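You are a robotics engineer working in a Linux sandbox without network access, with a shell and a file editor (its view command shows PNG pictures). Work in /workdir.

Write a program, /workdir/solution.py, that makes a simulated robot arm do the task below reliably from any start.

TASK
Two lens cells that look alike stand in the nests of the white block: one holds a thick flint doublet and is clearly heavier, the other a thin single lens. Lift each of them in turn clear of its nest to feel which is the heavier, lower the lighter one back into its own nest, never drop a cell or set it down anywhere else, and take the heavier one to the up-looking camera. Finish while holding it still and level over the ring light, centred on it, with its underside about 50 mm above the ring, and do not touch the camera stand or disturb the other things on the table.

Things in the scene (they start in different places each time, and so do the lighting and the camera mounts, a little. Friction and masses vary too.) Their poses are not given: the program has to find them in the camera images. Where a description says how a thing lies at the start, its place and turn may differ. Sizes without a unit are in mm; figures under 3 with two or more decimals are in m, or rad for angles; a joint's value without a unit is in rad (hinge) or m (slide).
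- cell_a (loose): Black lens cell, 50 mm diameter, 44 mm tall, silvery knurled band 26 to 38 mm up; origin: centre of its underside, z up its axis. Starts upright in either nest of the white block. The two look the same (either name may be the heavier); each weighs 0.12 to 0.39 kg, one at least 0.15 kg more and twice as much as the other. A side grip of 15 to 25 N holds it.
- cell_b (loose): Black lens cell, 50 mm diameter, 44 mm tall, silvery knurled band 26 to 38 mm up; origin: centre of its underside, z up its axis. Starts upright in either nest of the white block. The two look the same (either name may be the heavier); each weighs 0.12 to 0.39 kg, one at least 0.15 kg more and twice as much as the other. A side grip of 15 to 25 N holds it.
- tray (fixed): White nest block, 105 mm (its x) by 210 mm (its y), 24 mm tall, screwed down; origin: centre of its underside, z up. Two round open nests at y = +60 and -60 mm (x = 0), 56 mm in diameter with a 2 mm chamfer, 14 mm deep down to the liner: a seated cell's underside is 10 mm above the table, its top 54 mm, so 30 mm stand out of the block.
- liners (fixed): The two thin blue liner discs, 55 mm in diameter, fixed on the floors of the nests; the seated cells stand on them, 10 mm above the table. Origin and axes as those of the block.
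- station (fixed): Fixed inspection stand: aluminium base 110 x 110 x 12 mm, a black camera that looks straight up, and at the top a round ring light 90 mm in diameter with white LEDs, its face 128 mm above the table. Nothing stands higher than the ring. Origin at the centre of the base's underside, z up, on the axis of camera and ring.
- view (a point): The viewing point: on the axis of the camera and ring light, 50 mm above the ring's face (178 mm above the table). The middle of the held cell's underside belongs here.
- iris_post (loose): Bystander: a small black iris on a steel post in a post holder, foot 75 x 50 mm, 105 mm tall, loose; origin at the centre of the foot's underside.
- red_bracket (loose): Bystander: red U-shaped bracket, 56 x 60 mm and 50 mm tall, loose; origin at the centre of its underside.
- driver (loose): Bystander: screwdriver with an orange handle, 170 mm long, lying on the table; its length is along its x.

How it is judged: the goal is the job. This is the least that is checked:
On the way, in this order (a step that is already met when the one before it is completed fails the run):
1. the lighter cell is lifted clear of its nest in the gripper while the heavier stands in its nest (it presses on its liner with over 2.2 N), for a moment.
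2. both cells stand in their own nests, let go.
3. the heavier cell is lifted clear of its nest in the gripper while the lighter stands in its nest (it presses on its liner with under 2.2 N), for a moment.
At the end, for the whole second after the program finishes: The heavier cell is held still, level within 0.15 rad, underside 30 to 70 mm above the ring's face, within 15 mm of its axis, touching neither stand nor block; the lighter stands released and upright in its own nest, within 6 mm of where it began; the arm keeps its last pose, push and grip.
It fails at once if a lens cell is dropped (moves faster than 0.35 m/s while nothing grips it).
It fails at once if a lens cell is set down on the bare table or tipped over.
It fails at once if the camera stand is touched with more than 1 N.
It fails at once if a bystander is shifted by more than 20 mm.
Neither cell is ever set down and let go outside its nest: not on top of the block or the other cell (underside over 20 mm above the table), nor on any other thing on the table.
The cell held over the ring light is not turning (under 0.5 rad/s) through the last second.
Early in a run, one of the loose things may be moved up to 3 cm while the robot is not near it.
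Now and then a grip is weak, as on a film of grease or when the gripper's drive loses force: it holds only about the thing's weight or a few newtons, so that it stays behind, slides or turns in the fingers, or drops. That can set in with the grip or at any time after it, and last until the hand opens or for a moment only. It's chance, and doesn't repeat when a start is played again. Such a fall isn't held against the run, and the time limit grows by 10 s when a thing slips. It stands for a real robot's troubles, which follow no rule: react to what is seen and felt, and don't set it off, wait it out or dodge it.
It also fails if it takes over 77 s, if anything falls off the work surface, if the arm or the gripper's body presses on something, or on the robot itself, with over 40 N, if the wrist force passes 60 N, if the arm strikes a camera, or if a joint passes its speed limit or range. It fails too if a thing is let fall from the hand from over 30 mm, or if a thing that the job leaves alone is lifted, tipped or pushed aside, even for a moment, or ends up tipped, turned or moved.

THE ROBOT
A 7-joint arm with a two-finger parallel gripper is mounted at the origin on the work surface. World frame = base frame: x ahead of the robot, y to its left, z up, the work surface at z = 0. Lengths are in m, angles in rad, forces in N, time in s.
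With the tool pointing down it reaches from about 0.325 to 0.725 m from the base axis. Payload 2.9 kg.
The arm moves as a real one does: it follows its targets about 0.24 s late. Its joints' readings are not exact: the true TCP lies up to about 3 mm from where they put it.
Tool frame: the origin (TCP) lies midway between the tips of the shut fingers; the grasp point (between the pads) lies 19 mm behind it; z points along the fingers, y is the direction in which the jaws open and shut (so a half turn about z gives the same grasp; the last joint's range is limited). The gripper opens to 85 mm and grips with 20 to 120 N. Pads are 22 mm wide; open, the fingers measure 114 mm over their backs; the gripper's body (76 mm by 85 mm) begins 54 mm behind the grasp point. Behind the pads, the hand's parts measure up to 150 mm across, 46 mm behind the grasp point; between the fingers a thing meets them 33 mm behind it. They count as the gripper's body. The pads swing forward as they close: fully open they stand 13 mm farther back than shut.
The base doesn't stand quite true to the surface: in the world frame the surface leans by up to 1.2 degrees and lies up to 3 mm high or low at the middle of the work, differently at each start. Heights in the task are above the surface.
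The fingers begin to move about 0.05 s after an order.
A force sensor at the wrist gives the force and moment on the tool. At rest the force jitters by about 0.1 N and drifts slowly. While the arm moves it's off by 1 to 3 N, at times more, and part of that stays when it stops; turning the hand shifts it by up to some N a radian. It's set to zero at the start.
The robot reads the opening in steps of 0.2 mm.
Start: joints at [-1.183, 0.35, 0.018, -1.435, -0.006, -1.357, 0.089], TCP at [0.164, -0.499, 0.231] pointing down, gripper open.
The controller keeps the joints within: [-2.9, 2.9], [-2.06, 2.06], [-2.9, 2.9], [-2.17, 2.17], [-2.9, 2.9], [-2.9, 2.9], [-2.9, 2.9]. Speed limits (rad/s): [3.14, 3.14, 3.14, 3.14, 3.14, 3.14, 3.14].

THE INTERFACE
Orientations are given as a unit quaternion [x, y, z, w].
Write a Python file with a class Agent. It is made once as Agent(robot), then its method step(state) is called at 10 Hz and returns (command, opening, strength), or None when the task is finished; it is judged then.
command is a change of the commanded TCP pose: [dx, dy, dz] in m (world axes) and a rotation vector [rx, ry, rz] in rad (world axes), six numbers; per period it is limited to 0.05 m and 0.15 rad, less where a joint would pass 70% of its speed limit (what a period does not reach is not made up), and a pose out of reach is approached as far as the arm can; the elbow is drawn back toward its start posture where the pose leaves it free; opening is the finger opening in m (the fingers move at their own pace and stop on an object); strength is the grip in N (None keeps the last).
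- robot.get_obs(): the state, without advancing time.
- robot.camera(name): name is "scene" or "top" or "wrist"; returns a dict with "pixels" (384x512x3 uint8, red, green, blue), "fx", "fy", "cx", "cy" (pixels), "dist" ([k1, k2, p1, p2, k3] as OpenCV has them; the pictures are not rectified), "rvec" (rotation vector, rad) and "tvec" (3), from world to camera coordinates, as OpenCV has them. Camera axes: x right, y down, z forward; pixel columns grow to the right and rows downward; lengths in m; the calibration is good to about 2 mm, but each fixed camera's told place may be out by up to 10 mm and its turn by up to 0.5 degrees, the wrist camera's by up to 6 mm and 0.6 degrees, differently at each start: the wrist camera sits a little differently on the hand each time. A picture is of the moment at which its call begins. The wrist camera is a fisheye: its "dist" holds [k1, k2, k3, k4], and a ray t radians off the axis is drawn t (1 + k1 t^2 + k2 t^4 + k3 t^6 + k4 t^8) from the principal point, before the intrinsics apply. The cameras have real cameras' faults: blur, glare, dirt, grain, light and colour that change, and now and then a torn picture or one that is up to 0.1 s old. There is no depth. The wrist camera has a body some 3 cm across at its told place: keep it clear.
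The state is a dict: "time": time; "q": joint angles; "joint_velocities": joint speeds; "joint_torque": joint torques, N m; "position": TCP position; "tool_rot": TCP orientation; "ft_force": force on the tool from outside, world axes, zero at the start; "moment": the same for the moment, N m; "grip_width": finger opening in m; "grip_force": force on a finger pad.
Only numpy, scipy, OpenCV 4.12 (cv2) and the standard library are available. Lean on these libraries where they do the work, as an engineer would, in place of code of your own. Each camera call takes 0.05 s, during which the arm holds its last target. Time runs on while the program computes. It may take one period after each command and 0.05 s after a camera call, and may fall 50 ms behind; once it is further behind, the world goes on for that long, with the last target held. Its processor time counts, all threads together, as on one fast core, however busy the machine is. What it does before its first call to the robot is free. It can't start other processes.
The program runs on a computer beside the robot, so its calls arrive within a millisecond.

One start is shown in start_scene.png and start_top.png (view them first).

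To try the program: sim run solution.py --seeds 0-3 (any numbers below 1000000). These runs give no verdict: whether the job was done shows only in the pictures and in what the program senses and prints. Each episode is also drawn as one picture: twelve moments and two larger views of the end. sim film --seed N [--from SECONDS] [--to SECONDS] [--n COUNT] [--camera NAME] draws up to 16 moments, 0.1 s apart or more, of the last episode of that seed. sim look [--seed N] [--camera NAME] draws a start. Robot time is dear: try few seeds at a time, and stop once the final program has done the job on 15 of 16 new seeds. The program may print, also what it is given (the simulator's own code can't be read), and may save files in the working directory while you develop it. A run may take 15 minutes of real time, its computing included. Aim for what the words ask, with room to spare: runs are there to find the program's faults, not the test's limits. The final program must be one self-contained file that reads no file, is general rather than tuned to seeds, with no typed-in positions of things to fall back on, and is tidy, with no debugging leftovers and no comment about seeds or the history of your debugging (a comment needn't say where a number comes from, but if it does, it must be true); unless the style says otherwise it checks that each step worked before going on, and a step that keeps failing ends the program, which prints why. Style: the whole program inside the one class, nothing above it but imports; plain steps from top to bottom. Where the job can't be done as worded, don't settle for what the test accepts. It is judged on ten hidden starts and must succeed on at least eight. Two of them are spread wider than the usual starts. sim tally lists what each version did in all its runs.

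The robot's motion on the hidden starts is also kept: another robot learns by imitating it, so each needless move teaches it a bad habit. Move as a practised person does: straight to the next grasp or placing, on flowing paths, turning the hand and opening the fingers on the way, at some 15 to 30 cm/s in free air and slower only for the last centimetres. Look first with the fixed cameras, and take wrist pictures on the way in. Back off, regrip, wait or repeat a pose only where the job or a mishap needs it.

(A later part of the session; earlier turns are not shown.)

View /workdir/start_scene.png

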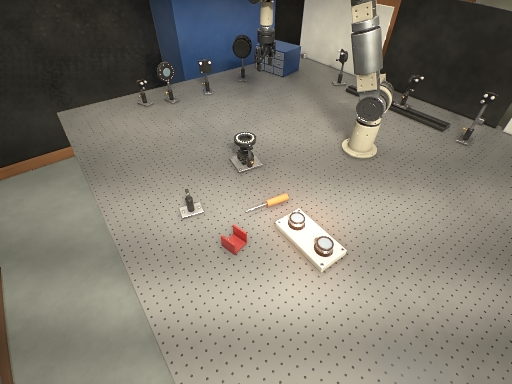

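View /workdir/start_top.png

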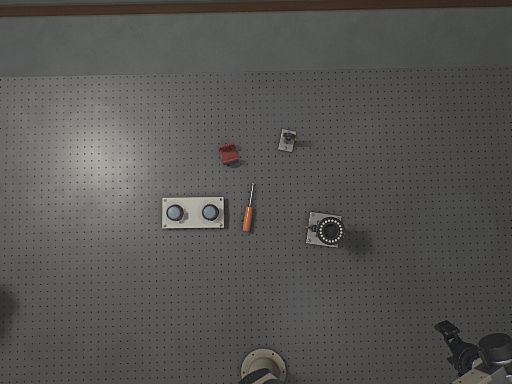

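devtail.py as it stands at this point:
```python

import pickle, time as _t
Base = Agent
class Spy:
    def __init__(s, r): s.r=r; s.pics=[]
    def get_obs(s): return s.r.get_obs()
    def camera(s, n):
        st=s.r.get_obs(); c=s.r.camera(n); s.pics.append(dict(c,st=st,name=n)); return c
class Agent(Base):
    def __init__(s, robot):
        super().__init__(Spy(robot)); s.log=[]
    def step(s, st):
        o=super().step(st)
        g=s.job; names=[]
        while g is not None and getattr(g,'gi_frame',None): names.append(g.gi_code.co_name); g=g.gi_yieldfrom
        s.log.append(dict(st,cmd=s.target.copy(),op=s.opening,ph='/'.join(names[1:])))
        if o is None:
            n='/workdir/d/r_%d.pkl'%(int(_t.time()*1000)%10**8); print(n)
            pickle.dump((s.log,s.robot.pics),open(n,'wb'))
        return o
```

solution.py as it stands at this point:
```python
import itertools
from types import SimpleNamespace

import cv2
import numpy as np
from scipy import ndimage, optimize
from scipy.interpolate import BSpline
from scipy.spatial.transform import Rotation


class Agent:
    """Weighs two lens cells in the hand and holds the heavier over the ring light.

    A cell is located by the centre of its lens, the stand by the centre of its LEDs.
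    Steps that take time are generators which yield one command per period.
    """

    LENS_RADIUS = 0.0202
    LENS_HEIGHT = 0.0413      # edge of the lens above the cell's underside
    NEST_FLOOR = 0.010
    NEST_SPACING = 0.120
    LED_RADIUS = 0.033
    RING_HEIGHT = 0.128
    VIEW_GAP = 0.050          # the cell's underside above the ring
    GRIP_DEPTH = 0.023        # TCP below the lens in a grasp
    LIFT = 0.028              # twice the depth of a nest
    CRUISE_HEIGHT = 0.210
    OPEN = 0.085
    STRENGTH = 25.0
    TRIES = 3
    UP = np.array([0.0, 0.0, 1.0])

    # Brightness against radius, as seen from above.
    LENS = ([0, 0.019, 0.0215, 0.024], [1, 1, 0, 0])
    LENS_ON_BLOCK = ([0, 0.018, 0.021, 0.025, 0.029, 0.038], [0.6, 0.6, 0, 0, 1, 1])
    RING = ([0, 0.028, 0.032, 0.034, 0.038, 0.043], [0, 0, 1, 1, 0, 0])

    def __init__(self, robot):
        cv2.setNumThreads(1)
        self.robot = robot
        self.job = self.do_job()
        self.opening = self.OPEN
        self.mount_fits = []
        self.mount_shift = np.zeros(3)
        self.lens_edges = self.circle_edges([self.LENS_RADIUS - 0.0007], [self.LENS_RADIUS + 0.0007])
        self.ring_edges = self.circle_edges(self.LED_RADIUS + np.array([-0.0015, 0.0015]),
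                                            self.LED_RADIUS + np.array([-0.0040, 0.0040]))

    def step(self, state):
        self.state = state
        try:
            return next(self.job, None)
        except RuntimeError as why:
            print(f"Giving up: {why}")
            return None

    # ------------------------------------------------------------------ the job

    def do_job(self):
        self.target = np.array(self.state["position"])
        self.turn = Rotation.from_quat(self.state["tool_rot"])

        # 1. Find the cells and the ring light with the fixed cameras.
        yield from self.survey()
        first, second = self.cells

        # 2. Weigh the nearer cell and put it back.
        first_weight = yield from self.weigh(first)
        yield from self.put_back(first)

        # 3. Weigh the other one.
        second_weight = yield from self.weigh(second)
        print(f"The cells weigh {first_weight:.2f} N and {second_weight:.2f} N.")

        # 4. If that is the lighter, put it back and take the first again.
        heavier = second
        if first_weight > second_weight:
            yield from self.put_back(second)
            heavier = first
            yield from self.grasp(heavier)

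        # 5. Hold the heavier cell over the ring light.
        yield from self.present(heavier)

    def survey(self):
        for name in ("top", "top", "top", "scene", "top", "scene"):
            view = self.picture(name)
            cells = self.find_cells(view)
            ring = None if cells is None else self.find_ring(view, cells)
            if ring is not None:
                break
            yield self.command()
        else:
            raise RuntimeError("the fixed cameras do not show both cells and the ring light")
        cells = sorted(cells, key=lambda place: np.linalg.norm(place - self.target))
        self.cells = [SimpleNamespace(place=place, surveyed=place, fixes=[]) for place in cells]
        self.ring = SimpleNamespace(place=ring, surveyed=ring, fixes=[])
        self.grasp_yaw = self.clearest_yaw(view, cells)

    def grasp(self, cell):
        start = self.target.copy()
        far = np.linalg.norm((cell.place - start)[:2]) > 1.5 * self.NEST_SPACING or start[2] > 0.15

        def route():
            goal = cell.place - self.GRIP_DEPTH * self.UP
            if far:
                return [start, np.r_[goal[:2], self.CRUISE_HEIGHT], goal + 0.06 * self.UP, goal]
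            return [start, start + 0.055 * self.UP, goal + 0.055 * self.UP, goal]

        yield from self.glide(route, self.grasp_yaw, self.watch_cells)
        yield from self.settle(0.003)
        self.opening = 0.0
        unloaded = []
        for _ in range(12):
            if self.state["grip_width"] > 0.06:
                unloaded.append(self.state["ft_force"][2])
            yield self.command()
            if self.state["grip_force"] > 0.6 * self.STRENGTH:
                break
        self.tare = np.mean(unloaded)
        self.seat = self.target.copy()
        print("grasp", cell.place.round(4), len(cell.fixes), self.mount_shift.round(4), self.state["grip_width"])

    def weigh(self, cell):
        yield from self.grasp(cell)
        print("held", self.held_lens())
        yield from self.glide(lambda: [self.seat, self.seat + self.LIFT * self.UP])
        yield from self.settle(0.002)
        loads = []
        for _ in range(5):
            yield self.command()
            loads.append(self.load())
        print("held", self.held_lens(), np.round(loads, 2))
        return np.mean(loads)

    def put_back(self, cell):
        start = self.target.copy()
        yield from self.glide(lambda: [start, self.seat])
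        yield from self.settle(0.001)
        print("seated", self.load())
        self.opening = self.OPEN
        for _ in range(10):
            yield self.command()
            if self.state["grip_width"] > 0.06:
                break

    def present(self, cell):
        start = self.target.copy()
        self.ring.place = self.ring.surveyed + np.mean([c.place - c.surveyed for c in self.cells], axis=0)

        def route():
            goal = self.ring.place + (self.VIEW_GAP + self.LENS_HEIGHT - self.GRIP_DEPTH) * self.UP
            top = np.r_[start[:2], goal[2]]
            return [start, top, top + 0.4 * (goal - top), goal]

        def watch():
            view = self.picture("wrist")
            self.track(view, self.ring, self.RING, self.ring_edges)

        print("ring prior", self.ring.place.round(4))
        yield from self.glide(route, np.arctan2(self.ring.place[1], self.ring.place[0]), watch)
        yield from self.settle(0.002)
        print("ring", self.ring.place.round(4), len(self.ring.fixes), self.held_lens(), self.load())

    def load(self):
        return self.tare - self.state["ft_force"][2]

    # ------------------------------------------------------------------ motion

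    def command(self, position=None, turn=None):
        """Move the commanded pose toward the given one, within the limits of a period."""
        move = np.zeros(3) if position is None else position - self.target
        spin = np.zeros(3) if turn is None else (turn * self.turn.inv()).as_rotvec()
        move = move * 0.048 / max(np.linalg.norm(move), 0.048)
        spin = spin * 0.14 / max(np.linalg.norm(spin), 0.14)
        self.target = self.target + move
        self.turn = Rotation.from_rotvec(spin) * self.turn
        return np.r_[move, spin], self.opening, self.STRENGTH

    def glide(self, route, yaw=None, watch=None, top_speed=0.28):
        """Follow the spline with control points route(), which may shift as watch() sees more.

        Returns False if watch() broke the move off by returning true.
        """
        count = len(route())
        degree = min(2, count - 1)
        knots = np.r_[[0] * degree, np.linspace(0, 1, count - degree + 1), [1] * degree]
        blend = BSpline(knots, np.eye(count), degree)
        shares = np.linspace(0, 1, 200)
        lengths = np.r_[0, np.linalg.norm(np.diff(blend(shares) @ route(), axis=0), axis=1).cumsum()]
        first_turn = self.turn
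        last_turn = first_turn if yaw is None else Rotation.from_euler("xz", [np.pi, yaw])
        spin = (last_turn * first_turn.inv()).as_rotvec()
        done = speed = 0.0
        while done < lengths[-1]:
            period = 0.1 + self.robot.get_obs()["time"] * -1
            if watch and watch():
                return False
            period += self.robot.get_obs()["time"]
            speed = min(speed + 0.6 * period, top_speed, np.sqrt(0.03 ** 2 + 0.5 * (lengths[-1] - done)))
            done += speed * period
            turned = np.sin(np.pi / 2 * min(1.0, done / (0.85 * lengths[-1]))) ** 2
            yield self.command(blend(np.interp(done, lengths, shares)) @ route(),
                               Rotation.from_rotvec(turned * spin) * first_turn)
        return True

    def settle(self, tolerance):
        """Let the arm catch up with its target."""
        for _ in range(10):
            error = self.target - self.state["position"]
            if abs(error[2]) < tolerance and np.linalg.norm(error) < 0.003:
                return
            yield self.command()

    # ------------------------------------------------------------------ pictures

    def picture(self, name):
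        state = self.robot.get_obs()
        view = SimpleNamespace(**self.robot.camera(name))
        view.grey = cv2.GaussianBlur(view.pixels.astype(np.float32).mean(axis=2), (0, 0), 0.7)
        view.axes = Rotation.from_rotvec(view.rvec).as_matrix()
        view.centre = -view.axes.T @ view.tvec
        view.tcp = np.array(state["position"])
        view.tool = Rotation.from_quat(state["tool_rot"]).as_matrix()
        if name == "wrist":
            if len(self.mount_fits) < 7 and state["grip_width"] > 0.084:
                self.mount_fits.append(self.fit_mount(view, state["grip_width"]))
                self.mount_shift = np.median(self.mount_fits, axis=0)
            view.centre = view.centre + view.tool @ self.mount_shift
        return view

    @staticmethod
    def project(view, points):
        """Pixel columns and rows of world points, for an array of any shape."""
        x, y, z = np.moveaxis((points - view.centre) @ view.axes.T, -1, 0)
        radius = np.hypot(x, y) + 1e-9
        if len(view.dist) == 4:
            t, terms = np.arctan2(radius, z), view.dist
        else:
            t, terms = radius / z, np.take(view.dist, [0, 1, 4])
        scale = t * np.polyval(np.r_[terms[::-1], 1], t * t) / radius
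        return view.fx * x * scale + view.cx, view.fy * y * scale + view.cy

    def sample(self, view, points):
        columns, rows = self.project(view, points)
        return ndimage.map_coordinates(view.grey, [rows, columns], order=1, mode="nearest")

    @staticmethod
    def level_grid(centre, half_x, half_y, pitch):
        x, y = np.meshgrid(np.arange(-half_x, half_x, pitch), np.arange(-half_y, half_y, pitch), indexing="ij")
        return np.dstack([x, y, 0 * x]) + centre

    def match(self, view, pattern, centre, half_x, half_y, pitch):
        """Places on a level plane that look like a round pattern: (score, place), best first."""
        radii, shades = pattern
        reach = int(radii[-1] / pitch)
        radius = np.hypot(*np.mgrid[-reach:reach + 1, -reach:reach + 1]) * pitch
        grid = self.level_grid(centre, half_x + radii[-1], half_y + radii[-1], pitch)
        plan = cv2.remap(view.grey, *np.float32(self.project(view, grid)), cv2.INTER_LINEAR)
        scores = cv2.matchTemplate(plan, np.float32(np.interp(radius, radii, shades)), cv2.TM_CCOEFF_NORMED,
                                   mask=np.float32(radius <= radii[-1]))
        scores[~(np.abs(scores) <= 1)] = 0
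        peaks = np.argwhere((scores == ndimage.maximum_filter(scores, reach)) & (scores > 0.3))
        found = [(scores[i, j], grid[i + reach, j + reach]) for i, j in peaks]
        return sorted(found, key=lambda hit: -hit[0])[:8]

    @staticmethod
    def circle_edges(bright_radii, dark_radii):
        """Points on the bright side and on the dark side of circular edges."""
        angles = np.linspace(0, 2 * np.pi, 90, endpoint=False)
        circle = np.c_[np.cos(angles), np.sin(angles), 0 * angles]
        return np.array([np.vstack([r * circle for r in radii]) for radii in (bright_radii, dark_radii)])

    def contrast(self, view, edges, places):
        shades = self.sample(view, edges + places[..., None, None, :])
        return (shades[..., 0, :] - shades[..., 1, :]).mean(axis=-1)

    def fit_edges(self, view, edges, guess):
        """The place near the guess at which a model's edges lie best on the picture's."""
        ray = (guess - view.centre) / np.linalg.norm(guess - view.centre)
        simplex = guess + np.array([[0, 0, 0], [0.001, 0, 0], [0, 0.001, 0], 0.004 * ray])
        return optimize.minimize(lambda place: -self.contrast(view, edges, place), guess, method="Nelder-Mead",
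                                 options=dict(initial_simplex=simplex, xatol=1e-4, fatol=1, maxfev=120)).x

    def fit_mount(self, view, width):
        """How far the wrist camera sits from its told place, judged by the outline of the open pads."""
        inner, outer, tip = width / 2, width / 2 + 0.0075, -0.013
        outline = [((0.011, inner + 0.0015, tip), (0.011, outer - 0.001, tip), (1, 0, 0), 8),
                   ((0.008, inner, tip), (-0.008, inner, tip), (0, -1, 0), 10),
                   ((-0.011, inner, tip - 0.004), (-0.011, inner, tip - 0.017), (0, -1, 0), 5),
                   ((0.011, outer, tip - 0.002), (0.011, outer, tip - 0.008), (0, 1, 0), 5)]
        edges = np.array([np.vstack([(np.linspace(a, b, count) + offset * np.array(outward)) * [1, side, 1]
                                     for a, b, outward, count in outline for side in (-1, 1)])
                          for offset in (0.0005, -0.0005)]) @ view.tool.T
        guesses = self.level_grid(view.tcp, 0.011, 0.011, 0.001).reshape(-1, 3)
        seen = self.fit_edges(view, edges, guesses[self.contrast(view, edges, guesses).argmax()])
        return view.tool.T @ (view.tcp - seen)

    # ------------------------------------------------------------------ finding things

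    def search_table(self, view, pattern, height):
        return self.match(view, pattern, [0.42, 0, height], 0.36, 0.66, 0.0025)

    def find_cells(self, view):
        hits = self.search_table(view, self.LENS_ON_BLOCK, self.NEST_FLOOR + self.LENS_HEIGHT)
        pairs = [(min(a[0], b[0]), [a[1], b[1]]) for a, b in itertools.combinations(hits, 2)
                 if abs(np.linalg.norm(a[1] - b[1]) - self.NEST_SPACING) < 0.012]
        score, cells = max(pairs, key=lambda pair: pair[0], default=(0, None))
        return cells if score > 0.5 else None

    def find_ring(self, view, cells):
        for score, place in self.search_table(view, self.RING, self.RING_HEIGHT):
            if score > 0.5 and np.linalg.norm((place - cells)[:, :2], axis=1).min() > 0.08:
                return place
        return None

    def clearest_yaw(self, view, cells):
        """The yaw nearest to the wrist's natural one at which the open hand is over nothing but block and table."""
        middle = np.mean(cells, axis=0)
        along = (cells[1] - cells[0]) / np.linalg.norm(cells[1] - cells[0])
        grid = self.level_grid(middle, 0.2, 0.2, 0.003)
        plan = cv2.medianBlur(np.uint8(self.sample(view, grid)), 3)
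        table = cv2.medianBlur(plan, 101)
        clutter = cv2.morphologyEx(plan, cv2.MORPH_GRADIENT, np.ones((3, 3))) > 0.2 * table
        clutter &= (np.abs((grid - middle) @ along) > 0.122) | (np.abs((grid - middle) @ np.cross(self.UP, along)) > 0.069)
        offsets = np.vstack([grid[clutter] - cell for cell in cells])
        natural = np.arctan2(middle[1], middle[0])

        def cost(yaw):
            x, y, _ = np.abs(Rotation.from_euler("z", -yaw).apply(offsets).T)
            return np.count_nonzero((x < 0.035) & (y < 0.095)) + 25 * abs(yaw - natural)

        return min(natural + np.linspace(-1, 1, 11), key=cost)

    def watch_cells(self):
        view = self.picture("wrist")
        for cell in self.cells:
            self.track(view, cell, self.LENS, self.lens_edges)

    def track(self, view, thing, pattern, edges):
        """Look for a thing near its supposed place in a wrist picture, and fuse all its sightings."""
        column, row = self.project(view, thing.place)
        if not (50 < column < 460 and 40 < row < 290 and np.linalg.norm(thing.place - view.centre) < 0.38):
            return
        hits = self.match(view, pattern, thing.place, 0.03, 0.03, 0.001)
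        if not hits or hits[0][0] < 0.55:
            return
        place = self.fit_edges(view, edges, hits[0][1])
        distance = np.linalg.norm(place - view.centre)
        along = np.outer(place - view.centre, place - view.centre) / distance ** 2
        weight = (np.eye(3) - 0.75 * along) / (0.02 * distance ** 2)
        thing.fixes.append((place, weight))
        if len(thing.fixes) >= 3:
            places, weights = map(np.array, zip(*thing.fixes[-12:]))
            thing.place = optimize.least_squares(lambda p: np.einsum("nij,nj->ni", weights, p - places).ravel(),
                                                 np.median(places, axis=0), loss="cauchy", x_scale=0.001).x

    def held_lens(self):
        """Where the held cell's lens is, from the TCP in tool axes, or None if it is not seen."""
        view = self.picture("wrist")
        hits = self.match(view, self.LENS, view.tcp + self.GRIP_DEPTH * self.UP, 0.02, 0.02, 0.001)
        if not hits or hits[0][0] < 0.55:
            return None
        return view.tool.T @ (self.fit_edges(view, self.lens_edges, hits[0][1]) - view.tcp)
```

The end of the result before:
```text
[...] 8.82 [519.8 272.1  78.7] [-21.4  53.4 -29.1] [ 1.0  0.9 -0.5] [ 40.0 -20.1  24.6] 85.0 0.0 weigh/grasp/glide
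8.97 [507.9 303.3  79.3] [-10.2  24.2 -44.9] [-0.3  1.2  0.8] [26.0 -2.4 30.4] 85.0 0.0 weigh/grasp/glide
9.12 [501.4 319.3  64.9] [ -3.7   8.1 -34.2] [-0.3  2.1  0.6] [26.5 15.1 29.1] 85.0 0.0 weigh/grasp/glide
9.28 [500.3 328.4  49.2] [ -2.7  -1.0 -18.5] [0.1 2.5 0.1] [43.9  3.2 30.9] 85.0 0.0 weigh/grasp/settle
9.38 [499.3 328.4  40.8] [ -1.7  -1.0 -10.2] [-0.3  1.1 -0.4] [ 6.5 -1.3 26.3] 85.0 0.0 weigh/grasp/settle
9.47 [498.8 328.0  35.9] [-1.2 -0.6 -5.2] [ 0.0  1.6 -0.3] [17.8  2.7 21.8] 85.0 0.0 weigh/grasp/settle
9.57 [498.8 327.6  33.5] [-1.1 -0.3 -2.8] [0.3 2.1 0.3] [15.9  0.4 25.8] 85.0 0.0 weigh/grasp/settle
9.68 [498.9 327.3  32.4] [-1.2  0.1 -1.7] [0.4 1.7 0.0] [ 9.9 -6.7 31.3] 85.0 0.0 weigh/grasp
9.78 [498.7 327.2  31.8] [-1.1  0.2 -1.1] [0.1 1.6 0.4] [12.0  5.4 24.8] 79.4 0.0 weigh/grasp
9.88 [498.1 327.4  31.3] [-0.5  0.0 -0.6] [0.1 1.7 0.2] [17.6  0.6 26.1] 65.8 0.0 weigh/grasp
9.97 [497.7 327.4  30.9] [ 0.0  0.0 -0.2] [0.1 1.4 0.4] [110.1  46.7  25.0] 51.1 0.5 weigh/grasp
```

```bash
cd /workdir; cat > solution.py <<'E'
import itertools
from types import SimpleNamespace

import cv2
import numpy as np
from scipy import ndimage, optimize
from scipy.interpolate import BSpline
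from scipy.spatial.transform import Rotation


class Agent:
    """Weighs two lens cells in the hand and holds the heavier over the ring light.

    A cell's place is the centre of its lens, the ring's place the centre of its LEDs.
    Steps that take time are generators which yield one command per period.
    """

    HOME = np.array([0.164, -0.499, 0.231])   # the arm's commanded TCP at the start
    UP = np.array([0.0, 0.0, 1.0])

    LENS_RADIUS = 0.0202
    LENS_HEIGHT = 0.0413      # edge of the lens above the cell's underside
    NEST_FLOOR = 0.010
    NEST_DEPTH = 0.014
    NEST_SPACING = 0.120
    LED_RADIUS = 0.033
    RING_HEIGHT = 0.128
    VIEW_GAP = 0.050          # the cell's underside above the ring

    GRIP_DEPTH = 0.023        # TCP below the lens in a grasp
    LIFT = 0.035
    SLIP = 0.004              # a cell that has moved this far in the fingers has slipped
    OPEN = 0.085
    STRENGTH = 25.0
    FIRM_STRENGTH = 60.0
    TRIES = 4

    # Round patterns as seen from above: radii, and the brightness at each.
    LENS = ([0, 0.019, 0.0215, 0.024], [1, 1, 0, 0])
    LENS_ON_BLOCK = ([0, 0.018, 0.021, 0.025, 0.029, 0.038], [0.6, 0.6, 0, 0, 1, 1])
    RING = ([0, 0.028, 0.032, 0.034, 0.038, 0.043], [0, 0, 1, 1, 0, 0])

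    def __init__(self, robot):
        cv2.setNumThreads(1)
        self.robot = robot
        self.job = self.do_job()
        self.opening, self.strength = self.OPEN, self.STRENGTH
        self.mount_fits, self.mount_shift = [], np.zeros(3)
        self.lens_edges = self.circle_edges([self.LENS_RADIUS - 0.0007], [self.LENS_RADIUS + 0.0007])
        self.ring_edges = self.circle_edges(self.LED_RADIUS + np.array([-0.0015, 0.0015]),
                                            self.LED_RADIUS + np.array([-0.0040, 0.0040]))

    def step(self, state):
        self.state = state
        try:
            return next(self.job, None)
        except RuntimeError as why:
            print(f"Giving up: {why}.")
            return None

    # ------------------------------------------------------------------ the job

    def do_job(self):
        # Commands are increments, so the commanded pose is kept here.
        at_home = np.linalg.norm(self.state["position"] - self.HOME) < 0.015
        self.target = self.HOME if at_home else np.array(self.state["position"])
        self.turn = self.pointing_down(Rotation.from_quat(self.state["tool_rot"]).as_euler("xyz")[2])

        # 1. Find the cells and the ring light with the fixed cameras.
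        yield from self.survey()
        first, second = self.cells

        # 2. Weigh the nearer cell, put it back, and weigh the other.
        for _ in range(2):
            first_weight = yield from self.weigh(first)
            yield from self.put_back(first)
            second_weight = yield from self.weigh(second)
            print(f"The cells weigh {first_weight:.2f} N and {second_weight:.2f} N.")
            if abs(first_weight - second_weight) > 0.8:
                break
            yield from self.put_back(second)
        else:
            raise RuntimeError("neither cell feels clearly heavier")

        # 3. If the one in the hand is the lighter, change it for the first.
        heavier = second
        if first_weight > second_weight:
            yield from self.put_back(second)
            heavier = first
            yield from self.grasp(heavier)

        # 4. Hold the heavier cell over the ring light.
        for _ in range(self.TRIES):
            if (yield from self.present(heavier)):
                print("The heavier cell is over the ring light.")
                return
            yield from self.let_go_after_slip(heavier)
            yield from self.grasp(heavier)
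        raise RuntimeError("the heavier cell keeps slipping on the way to the ring light")

    def survey(self):
        for name in ("top", "top", "top", "scene", "top", "scene"):
            self.overview = self.picture(name)
            ring = self.find_ring(self.overview)
            places = None if ring is None else self.find_cells(self.overview, ring)
            if places is not None:
                break
            yield self.command()
        else:
            raise RuntimeError("the fixed cameras do not show both cells and the ring light")
        places = sorted(places, key=lambda place: np.linalg.norm(place - self.target))
        yaw = self.clearest_yaw(places)
        self.cells = [SimpleNamespace(place=place, surveyed=place, fixes=[], nest=None, yaw=yaw) for place in places]
        self.ring = SimpleNamespace(place=ring, surveyed=ring, fixes=[])

    def weigh(self, cell):
        """Lift a cell clear of its nest and return its weight, still holding it."""
        for _ in range(self.TRIES):
            yield from self.grasp(cell)
            yield from self.lift()
            loads = []
            for _ in range(5):
                yield self.command()
                loads.append(self.load())
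            self.look_in_hand(self.picture("wrist"))
            if self.holding() and self.slide() < self.SLIP and min(loads) > 0.5:
                return np.median(loads)
            yield from self.let_go_after_slip(cell)
        raise RuntimeError("a cell keeps slipping when it is lifted")

    def grasp(self, cell):
        for _ in range(self.TRIES):
            if (yield from self.reach(cell)) and (yield from self.close_on(cell)):
                return
            print("The grasp failed; looking again.")
            yield from self.find_again(cell, cell.place)
        raise RuntimeError("a cell cannot be grasped")

    def reach(self, cell):
        """Bring the open fingers down round a cell, locating it with the wrist camera on the way."""
        free_force = self.state["ft_force"][2]

        def bumped():
            return self.state["ft_force"][2] - free_force > 8

        def trouble():
            view = self.picture("wrist")
            for each in self.cells:
                self.track(view, each, self.LENS, self.lens_edges)
            unseen = cell.nest is None and len(cell.fixes) < 3
            return bumped() or (unseen and np.linalg.norm(self.target - cell.place) < 0.05)

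        route = self.arc(lambda: cell.place - self.GRIP_DEPTH * self.UP)
        return (yield from self.glide(route, cell.yaw, trouble)) and (yield from self.settle(0.004, bumped))

    def close_on(self, cell):
        """Grip, taking the force sensor's zero before the pads touch."""
        self.opening, self.strength = 0.0, self.STRENGTH
        unloaded = [self.state["ft_force"][2]]
        for _ in range(10):
            width = self.state["grip_width"]
            yield self.command()
            if self.state["grip_width"] > 0.06:
                unloaded.append(self.state["ft_force"][2])
            elif self.state["grip_force"] > 0.6 * self.STRENGTH or width - self.state["grip_width"] < 0.0005:
                break
        if not self.holding():
            return False
        self.tare = np.mean(unloaded)
        self.in_hand = self.turn.inv().apply(cell.place - self.state["position"])
        self.look_in_hand(self.picture("wrist"))
        self.in_hand_at_first = self.in_hand
        if cell.nest is None:
            cell.nest = cell.place
        cell.fixes = []
        return True

    def lift(self):
        start = self.target
        yield from self.glide(lambda: [start, start + self.LIFT * self.UP])
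        yield from self.settle(0.003)

    def put_back(self, cell):
        """Lower the held cell into its own nest and let go."""
        for _ in range(self.TRIES):
            yield from self.lower(cell)
            self.look_in_hand(self.picture("wrist"))
            if not self.holding():
                print("The cell fell out of the fingers.")
                yield from self.find_again(cell, self.state["position"])
                if self.in_nest(cell):
                    return
                yield from self.grasp(cell)
            else:
                cell.place = self.state["position"] + self.turn.apply(self.in_hand)
                if self.in_nest(cell):
                    yield from self.open_hand(0.06)
                    return
                print("The cell caught on the edge of its nest.")
            yield from self.lift()
        raise RuntimeError("a cell will not go back into its nest")

    def lower(self, cell):
        """Come down until the held cell is seated, meets something, or is lost."""
        def seat():
            return cell.nest - self.turn.apply(self.in_hand)

        def lost():
            self.look_in_hand(self.picture("wrist"))
            return not self.holding()

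        def stopped():
            return not self.holding() or self.load() < -3

        if np.linalg.norm(seat() + self.LIFT * self.UP - self.target) > 0.02:
            if not (yield from self.glide(self.arc(lambda: seat() + self.LIFT * self.UP), cell.yaw, lost)):
                return
        # The hand swings a little as the joints reverse: let that die down before entering the nest.
        start, rim = self.target, seat() + (self.NEST_DEPTH + 0.003) * self.UP
        yield from self.glide(lambda: [start, rim], trouble=stopped)
        for _ in range(12):
            off = self.state["position"] - rim
            if stopped() or (off[2] < 0.008 and np.hypot(off[0], off[1]) < 0.0016):
                break
            yield self.command()
        for _ in range(20):
            height = self.state["position"][2] - seat()[2]
            if stopped() or height < 0.0008 or (height < 0.003 and self.load() < 0.3):
                break
            yield self.command(np.r_[seat()[:2], max(self.target[2] - 0.005, seat()[2] - 0.001)])
        if stopped():
            yield self.command(np.r_[self.target[:2], self.state["position"][2]])

    def present(self, cell):
        """Carry the held cell to the viewing point; false if it does not stay put in the fingers."""
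        start, ring = self.target, self.ring
        if len(ring.fixes) < 3:
            ring.place = ring.surveyed + self.survey_error()

        def goal():
            return ring.place + (self.VIEW_GAP + self.LENS_HEIGHT) * self.UP - self.turn.apply(self.in_hand)

        def route():
            corner = np.r_[start[:2], goal()[2]]
            return [start, corner, corner + 0.4 * (goal() - corner), goal()]

        def trouble():
            view = self.picture("wrist")
            self.look_in_hand(view)
            near = np.linalg.norm((ring.place - view.tcp)[:2]) < 0.06
            self.track(view, ring, self.RING, self.ring_edges, far_half=near)
            if self.slide() > self.SLIP:
                self.strength = self.FIRM_STRENGTH
                if np.linalg.norm((cell.nest - view.tcp)[:2]) < 0.03:
                    return True
            return not self.holding()

        if not (yield from self.glide(route, np.arctan2(ring.place[1], ring.place[0]), trouble)):
            return False
        slides, misses = [], []
        for _ in range(20):
            if trouble():
                return False
            slides.append(self.slide())
            misses.append(np.linalg.norm(goal() - self.state["position"]))
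            steady = len(slides) >= 3 and np.ptp(slides[-3:]) < 0.0015
            if steady and max(misses[-2:]) < 0.004 and len(ring.fixes) >= 3:
                return self.load() > 1.0
            yield self.command(goal() if np.linalg.norm(goal() - self.target) > 0.002 else None)
        if len(ring.fixes) < 3:
            raise RuntimeError("the wrist camera does not find the ring light")
        if misses[-1] > 0.01:
            raise RuntimeError("the arm does not reach the viewing point")
        return steady

    # ------------------------------------------------------------------ mishaps

    def let_go_after_slip(self, cell):
        """End up with the hand open and the cell's place known."""
        if self.holding():
            print("The cell slipped in the fingers; putting it down for a new grip.")
            yield from self.put_back(cell)
            yield from self.open_hand(0.08)
        else:
            print("The cell fell out of the fingers.")
            yield from self.find_again(cell, self.state["position"])

    def find_again(self, cell, near):
        """Open the hand and look for an upright cell below a point, from higher up if need be."""
        other = next(each for each in self.cells if each is not cell)
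        back = self.turn.apply([-0.03, 0, 0])
        yield from self.open_hand(0.08)
        for spot in (np.r_[near[:2], max(self.target[2], cell.place[2] + 0.012)], np.r_[near[:2], 0.21] + back):
            start = self.target
            yield from self.glide(lambda: [start, np.r_[start[:2], spot[2]], spot])
            yield from self.settle(0.005)
            for _ in range(2):
                place = self.find_lens(self.picture("wrist"), near, other.place)
                if place is not None:
                    cell.place, cell.fixes = place, []
                    if cell.nest is None:
                        cell.nest = place
                    if not self.in_nest(cell):
                        cell.yaw = self.clearest_yaw([place - self.survey_error()])
                    return
                yield self.command()
        raise RuntimeError("the cell is not to be seen standing upright")

    # ------------------------------------------------------------------ the hand

    def open_hand(self, enough):
        self.opening, self.strength = self.OPEN, self.STRENGTH
        for _ in range(15):
            if self.state["grip_width"] > enough:
                return
            yield self.command()
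        raise RuntimeError("the hand does not open")

    def holding(self):
        return 0.045 < self.state["grip_width"] < 0.055

    def load(self):
        return self.tare - self.state["ft_force"][2]

    def slide(self):
        return np.linalg.norm(self.in_hand - self.in_hand_at_first)

    @staticmethod
    def in_nest(cell):
        off = cell.place - cell.nest
        return np.hypot(off[0], off[1]) < 0.006 and abs(off[2]) < 0.004

    # ------------------------------------------------------------------ motion

    @staticmethod
    def pointing_down(yaw):
        return Rotation.from_euler("xz", [np.pi, yaw])

    def command(self, position=None, turn=None):
        """Move the commanded pose toward the given one, within the limits of a period."""
        move = np.zeros(3) if position is None else position - self.target
        spin = np.zeros(3) if turn is None else (turn * self.turn.inv()).as_rotvec()
        move = move * 0.048 / max(np.linalg.norm(move), 0.048)
        spin = spin * 0.14 / max(np.linalg.norm(spin), 0.14)
        self.target = self.target + move
        self.turn = Rotation.from_rotvec(spin) * self.turn
        return np.r_[move, spin], self.opening, self.strength

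    def arc(self, goal):
        """A route from here that comes down onto goal() from straight above."""
        start, clearance = self.target, 0.055 * self.UP
        if np.linalg.norm((goal() - start)[:2]) < 0.02:
            return lambda: [start, np.r_[goal()[:2], (start[2] + goal()[2]) / 2], goal()]
        if start[2] < goal()[2] + clearance[2]:
            return lambda: [start, np.r_[start[:2], goal()[2]] + clearance, goal() + clearance, goal()]
        corner_height = max(min(start[2], 0.18), goal()[2] + clearance[2])
        return lambda: [start, np.r_[goal()[:2], corner_height], goal() + clearance, goal()]

    def glide(self, route, yaw=None, trouble=None):
        """Follow the spline whose control points route() gives; they may shift on the way.

        trouble() is asked every period and breaks the move off; the result says if it was completed.
        """
        count = len(route())
        degree = min(2, count - 1)
        blend = BSpline(np.r_[[0] * degree, np.linspace(0, 1, count - degree + 1), [1] * degree], np.eye(count), degree)
        shares = np.linspace(0, 1, 200)
        lengths = np.r_[0, np.linalg.norm(np.diff(blend(shares) @ route(), axis=0), axis=1).cumsum()]
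        first_turn = self.turn
        spin = np.zeros(3) if yaw is None else (self.pointing_down(yaw) * first_turn.inv()).as_rotvec()
        top_speed = min(0.28, 0.55 * lengths[-1] / max(np.linalg.norm(spin), 0.1) + 0.02)
        done = speed = 0.0
        while done < lengths[-1]:
            began = self.robot.get_obs()["time"]
            if trouble and trouble():
                return False
            period = 0.1 + min(self.robot.get_obs()["time"] - began, 0.05)
            speed = min(speed + 0.6 * period, top_speed, np.sqrt(0.03 ** 2 + 0.5 * (lengths[-1] - done)))
            done += speed * period
            turned = np.sin(np.pi / 2 * min(1.0, done / (0.85 * lengths[-1]))) ** 2
            yield self.command(blend(np.interp(done, lengths, shares)) @ route(),
                               Rotation.from_rotvec(turned * spin) * first_turn)
        return True

    def settle(self, tolerance, trouble=None):
        """Let the arm catch up with its target; false if trouble() arises or it stays far off."""
        for _ in range(12):
            error = self.target - self.state["position"]
            if trouble and trouble():
                return False
            if abs(error[2]) < tolerance and np.hypot(error[0], error[1]) < 0.0025:
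                return True
            yield self.command()
        return np.linalg.norm(error) < 0.008

    # ------------------------------------------------------------------ finding things

    def find_ring(self, view):
        hits = self.match(view, self.RING, [0.42, 0, self.RING_HEIGHT], (0.36, 0.66), 0.0025)
        return hits[0][1] if hits and hits[0][0] > 0.55 else None

    def find_cells(self, view, ring):
        hits = self.match(view, self.LENS_ON_BLOCK, [0.42, 0, self.NEST_FLOOR + self.LENS_HEIGHT], (0.36, 0.66), 0.0025)
        hits = [hit for hit in hits if np.linalg.norm((hit[1] - ring)[:2]) > 0.08]
        pairs = [(min(a[0], b[0]), [a[1], b[1]]) for a, b in itertools.combinations(hits, 2)
                 if abs(np.linalg.norm(a[1] - b[1]) - self.NEST_SPACING) < 0.012]
        score, places = max(pairs, key=lambda pair: pair[0], default=(0, None))
        return places if score > 0.45 else None

    def survey_error(self):
        """How far the wrist camera found the nests from where the fixed camera put them."""
        return np.mean([cell.nest - cell.surveyed for cell in self.cells if cell.nest is not None], axis=0)

    def clearest_yaw(self, places):
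        """The yaw near the wrist's natural one that keeps the open hand, at these places, off other things."""
        middle = np.mean(places, axis=0)
        grid = self.level_grid(middle, (0.2, 0.2), 0.003)
        plan = cv2.medianBlur(np.uint8(self.sample(self.overview, grid)), 3)
        relief = cv2.morphologyEx(plan, cv2.MORPH_GRADIENT, np.ones((3, 3)))
        clutter = relief > max(0.2 * np.median(plan), 4 * np.median(relief))
        if len(places) == 2:
            along = (places[1] - places[0]) / np.linalg.norm(places[1] - places[0])
            across = np.cross(self.UP, along)
            on_block = (np.abs((grid - middle) @ along) < 0.122) & (np.abs((grid - middle) @ across) < 0.069)
            clutter &= ~on_block
        offsets = np.vstack([grid[clutter] - place for place in places])
        natural = np.arctan2(middle[1], middle[0])

        def cost(yaw):
            x, y, _ = np.abs(offsets @ Rotation.from_euler("z", yaw).as_matrix()).T
            return np.count_nonzero((x < 0.035) & (y < 0.095)) + 25 * abs(yaw - natural)

        return min(natural + np.linspace(-1.4, 1.4, 15), key=cost)

    def find_lens(self, view, near, other):
        """The lens of a cell that stands on the table, the block or the ring, but not at `other`."""
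        hits = [hit for support in (0, 0.012, 0.024, self.RING_HEIGHT) if support + 0.1 < view.centre[2] - 0.05
                for hit in self.match(view, self.LENS, np.r_[near[:2], support + self.LENS_HEIGHT], (0.12, 0.12), 0.0015)]
        for score, guess in sorted(hits, key=lambda hit: -hit[0]):
            if score > 0.75:
                place = self.fit_edges(view, self.lens_edges, guess)
                if np.linalg.norm(place - guess) < 0.02 and np.linalg.norm((place - other)[:2]) > 0.04:
                    return place
        return None

    def track(self, view, thing, pattern, edges, far_half=False):
        """Look for a thing near its supposed place in a wrist picture, and fuse its latest sightings.

        With far_half, only the side of it that shows beyond a held cell is used.
        """
        column, row = self.project(view, thing.place)
        if not (50 < column < 460 and 40 < row < 290 and np.linalg.norm(thing.place - view.centre) < 0.38):
            return
        side = view.tool[:, 0] if far_half else np.zeros(3)
        hits = self.match(view, pattern, thing.place, (0.03, 0.03), 0.001, side)
        if not hits or hits[0][0] < 0.55:
            return
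        place = self.fit_edges(view, edges[:, edges[0] @ side >= 0], hits[0][1])
        distance = np.linalg.norm(place - view.centre)
        along_ray = np.outer(place - view.centre, place - view.centre) / distance ** 2
        thing.fixes.append((place, (np.eye(3) - 0.75 * along_ray) / (0.02 * distance ** 2)))
        if len(thing.fixes) >= 3:
            places, weights = map(np.array, zip(*thing.fixes[-12:]))
            thing.place = optimize.least_squares(lambda p: np.einsum("nij,nj->ni", weights, p - places).ravel(),
                                                 np.median(places, axis=0), loss="cauchy", x_scale=0.001).x

    def look_in_hand(self, view):
        """Update in_hand, the place of the held cell's lens in the tool frame, if the picture shows it."""
        hits = [hit for drop in (0, 0.008, 0.016)
                for hit in self.match(view, self.LENS, view.tcp + (self.GRIP_DEPTH - drop) * self.UP, (0.01, 0.01), 0.001)]
        score, guess = max(hits, key=lambda hit: hit[0], default=(0, None))
        if score > 0.6:
            self.in_hand = view.tool.T @ (self.fit_edges(view, self.lens_edges, guess) - view.tcp)

    # ------------------------------------------------------------------ pictures

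    def picture(self, name):
        state = self.robot.get_obs()
        view = SimpleNamespace(**self.robot.camera(name))
        view.grey = cv2.GaussianBlur(view.pixels.astype(np.float32).mean(axis=2), (0, 0), 0.7)
        view.axes = Rotation.from_rotvec(view.rvec).as_matrix()
        view.centre = -view.axes.T @ view.tvec
        view.tcp = np.array(state["position"])
        view.tool = Rotation.from_quat(state["tool_rot"]).as_matrix()
        if name == "wrist":
            if len(self.mount_fits) < 7 and state["grip_width"] > 0.084:
                self.mount_fits.append(self.fit_mount(view, state["grip_width"]))
                self.mount_shift = np.median(self.mount_fits, axis=0)
            view.centre = view.centre + view.tool @ self.mount_shift
        return view

    def fit_mount(self, view, width):
        """How far the wrist camera sits from its told place, judged by the outline of the open pads."""
        inner, outer, tip = width / 2, width / 2 + 0.0075, -0.013
        outline = [((0.011, inner + 0.0015, tip), (0.011, outer - 0.001, tip), (1, 0, 0), 8),
                   ((0.008, inner, tip), (-0.008, inner, tip), (0, -1, 0), 10),
                   ((-0.011, inner, tip - 0.004), (-0.011, inner, tip - 0.017), (0, -1, 0), 5),
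                   ((0.011, outer, tip - 0.002), (0.011, outer, tip - 0.008), (0, 1, 0), 5)]
        edges = np.array([np.vstack([(np.linspace(a, b, count) + offset * np.array(outward)) * [1, side, 1]
                                     for a, b, outward, count in outline for side in (-1, 1)])
                          for offset in (0.0005, -0.0005)]) @ view.tool.T
        guesses = self.level_grid(view.tcp, (0.011, 0.011), 0.001).reshape(-1, 3)
        seen = self.fit_edges(view, edges, guesses[self.contrast(view, edges, guesses).argmax()])
        return view.tool.T @ (view.tcp - seen)

    def match(self, view, pattern, centre, half_size, pitch, side=(0, 0, 0)):
        """Places on a level plane that look like a round pattern, or one side of it: (score, place), best first."""
        radii, shades = pattern
        reach = int(radii[-1] / pitch)
        x, y = np.mgrid[-reach:reach + 1, -reach:reach + 1] * pitch
        template = np.interp(np.hypot(x, y), radii, shades)
        mask = (np.hypot(x, y) <= radii[-1]) & (x * side[0] + y * side[1] >= 0)
        grid = self.level_grid(centre, np.add(half_size, radii[-1]), pitch)
        plan = cv2.remap(view.grey, *np.float32(self.project(view, grid)), cv2.INTER_LINEAR)
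        scores = cv2.matchTemplate(plan, np.float32(template), cv2.TM_CCOEFF_NORMED, mask=np.float32(mask))
        scores[~(np.abs(scores) <= 1)] = 0
        peaks = np.argwhere((scores == ndimage.maximum_filter(scores, reach)) & (scores > 0.3))
        return sorted(((scores[i, j], grid[i + reach, j + reach]) for i, j in peaks), key=lambda hit: -hit[0])[:8]

    def fit_edges(self, view, edges, guess):
        """The place near the guess at which a model's edges lie best on the picture's."""
        ray = (guess - view.centre) / np.linalg.norm(guess - view.centre)
        simplex = guess + np.array([[0, 0, 0], [0.001, 0, 0], [0, 0.001, 0], 0.004 * ray])
        return optimize.minimize(lambda place: -self.contrast(view, edges, place), guess, method="Nelder-Mead",
                                 options=dict(initial_simplex=simplex, xatol=1e-4, fatol=1, maxfev=120)).x

    def contrast(self, view, edges, places):
        shades = self.sample(view, edges + places[..., None, None, :])
        return (shades[..., 0, :] - shades[..., 1, :]).mean(axis=-1)

    def sample(self, view, points):
        columns, rows = self.project(view, points)
        return ndimage.map_coordinates(view.grey, [rows, columns], order=1, mode="nearest")

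    @staticmethod
    def project(view, points):
        """Pixel columns and rows of world points, for an array of any shape."""
        x, y, z = np.moveaxis((points - view.centre) @ view.axes.T, -1, 0)
        radius = np.hypot(x, y) + 1e-9
        if len(view.dist) == 4:
            t, terms = np.arctan2(radius, z), view.dist
        else:
            t, terms = radius / z, np.take(view.dist, [0, 1, 4])
        scale = t * np.polyval(np.r_[terms[::-1], 1], t * t) / radius
        return view.fx * x * scale + view.cx, view.fy * y * scale + view.cy

    @staticmethod
    def level_grid(centre, half_size, pitch):
        x, y = np.meshgrid(*(np.arange(-half, half, pitch) for half in half_size), indexing="ij")
        return np.dstack([x, y, 0 * x]) + centre

    @staticmethod
    def circle_edges(bright_radii, dark_radii):
        """Points on the bright side and on the dark side of circular edges."""
        angles = np.linspace(0, 2 * np.pi, 90, endpoint=False)
        circle = np.c_[np.cos(angles), np.sin(angles), 0 * angles]
        return np.array([np.vstack([r * circle for r in radii]) for radii in (bright_radii, dark_radii)])
E
cat > devtail.py <<'E'

import pickle, time as _t
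Base = Agent
class Spy:
    def __init__(s, r): s.r=r; s.pics=[]
    def get_obs(s): return s.r.get_obs()
    def camera(s, n):
        st=s.r.get_obs(); c=s.r.camera(n); s.pics.append(dict(c,st=st,name=n)); return c
class Agent(Base):
    def __init__(s, robot):
        super().__init__(Spy(robot)); s.log=[]
    def step(s, st):
        o=super().step(st)
        g=s.job; names=[]
        while g is not None and getattr(g,'gi_frame',None): names.append(g.gi_code.co_name); g=g.gi_yieldfrom
        s.log.append(dict(st,cmd=s.target.copy(),op=s.opening,ph='/'.join(names[1:]),ih=getattr(s,'in_hand',np.zeros(3))))
        if o is None:
            n='/workdir/d/r_%d.pkl'%(int(_t.time()*1000)%10**8)
            mm=lambda x:np.round(np.array(x)*1000,1).tolist()
            print(n,'mount',mm(s.mount_shift),'inhand',mm(s.in_hand),'ring',mm(s.ring.place),len(s.ring.fixes),'prior err',mm(s.ring.surveyed+s.survey_error()-s.ring.place),'spacing',mm(np.linalg.norm(s.cells[0].nest-s.cells[1].nest)) if s.cells[1].nest is not None else 0)
            pickle.dump((s.log,s.robot.pics,dict(ring=vars(s.ring),cells=[vars(c) for c in s.cells],mount=s.mount_shift)),open(n,'wb'))
        return o
E
sed -i 's/^log,pics=.*/log,pics=pickle.load(open(sys.argv[1],"rb"))[:2]/; s/,l\[.ph.\])/,l["ih"]*1000,l["ph"])/' show.py
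cat solution.py devtail.py > dev.py; sim run dev.py --seeds 1-4
```

```text
seed 1: ran (15.51 s, 0.36 s of it while the program computed)
  peaks (forces smoothed over 0.04 s; joint_speed as a share of its limit): {'wrist_N': 6.6, 'joint_speed': 0.17}
  printed:
    The cells weigh 1.40 N and 3.36 N.
    The heavier cell is over the ring light.
    /workdir/d/r_18972081.pkl mount [3.8, 3.3, 1.1] inhand [0.2, -0.2, -21.5] ring [616.9, -127.5, 127.7] 8 prior err [-2.5, 5.4, 1.9] spacing 118.7
seed 2: ran (19.22 s, 0.28 s of it while the program computed)
  peaks (forces smoothed over 0.04 s; joint_speed as a share of its limit): {'wrist_N': 18.02, 'joint_speed': 0.17}
  printed:
    The cells weigh 3.65 N and 1.39 N.
    The cell caught on the edge of its nest.
    The cell caught on the edge of its nest.
    The cell caught on the edge of its nest.
    The cell caught on the edge of its nest.
    Giving up: a cell will not go back into its nest.
    /workdir/d/r_18965507.pkl mount [6.2, -1.5, -0.4] inhand [-7.6, 2.2, -12.8] ring [517.0, 242.0, 128.0] 0 prior err [-9.0, -9.5, -5.9] spacing 118.4
seed 3: ran (14.97 s, 0.33 s of it while the program computed)
  peaks (forces smoothed over 0.04 s; joint_speed as a share of its limit): {'wrist_N': 6.01, 'joint_speed': 0.16}
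  printed:
    The cells weigh 1.21 N and 3.91 N.
    The heavier cell is over the ring light.
    /workdir/d/r_18970314.pkl mount [1.1, -0.9, 3.0] inhand [0.3, -0.1, -21.1] ring [463.9, -241.7, 121.8] 7 prior err [-0.2, 1.2, 5.3] spacing 119.0
seed 4: stopped at 27.19 s: the program stopped with an error, or used up its computing time (27.19 s, 0.29 s of it while the program computed)
  peaks (forces smoothed over 0.04 s; joint_speed as a share of its limit): {'wrist_N': 6.58, 'joint_speed': 0.17}
  printed:
    Traceback (most recent call last):
      File "/workdir/dev.py", line 578, in step
        pickle.dump((s.log,s.robot.pics,dict(ring=vars(s.ring),cells=[vars(c) for c in s.cells],mount=s.mount_shift)),open(n,'wb'))
        ~~~~~~~~~~~^^^^^^^^^^^^^^^^^^^^^^^^^^^^^^^^^^^^^^^^^^^^^^^^^^^^^^^^^^^^^^^^^^^^^^^^^^^^^^^^^^^^^^^^^^^^^^^^^^^^^^^^^^^^^^^^
    OSError: [Errno 27] File too large
    The cells weigh 3.72 N and 1.21 N.
    The cell slipped in the fingers; putting it down for a new grip.
    The heavier cell is over the ring light.
    /workdir/d/r_19016759.pkl mount [0.3, -0.9, -4.0] inhand [0.6, -0.5, -23.5] ring [641.0, 180.0, 131.5] 34 prior err [4.8, -9.1, 2.7] spacing 119.5
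seed 1 drawn, picture: /workdir/pics/film_13_1.png
seed 2 drawn, picture: /workdir/pics/film_13_2.png
seed 3 drawn, picture: /workdir/pics/film_13_3.png
seed 4 drawn, picture: /workdir/pics/film_13_4.png
4 run
```

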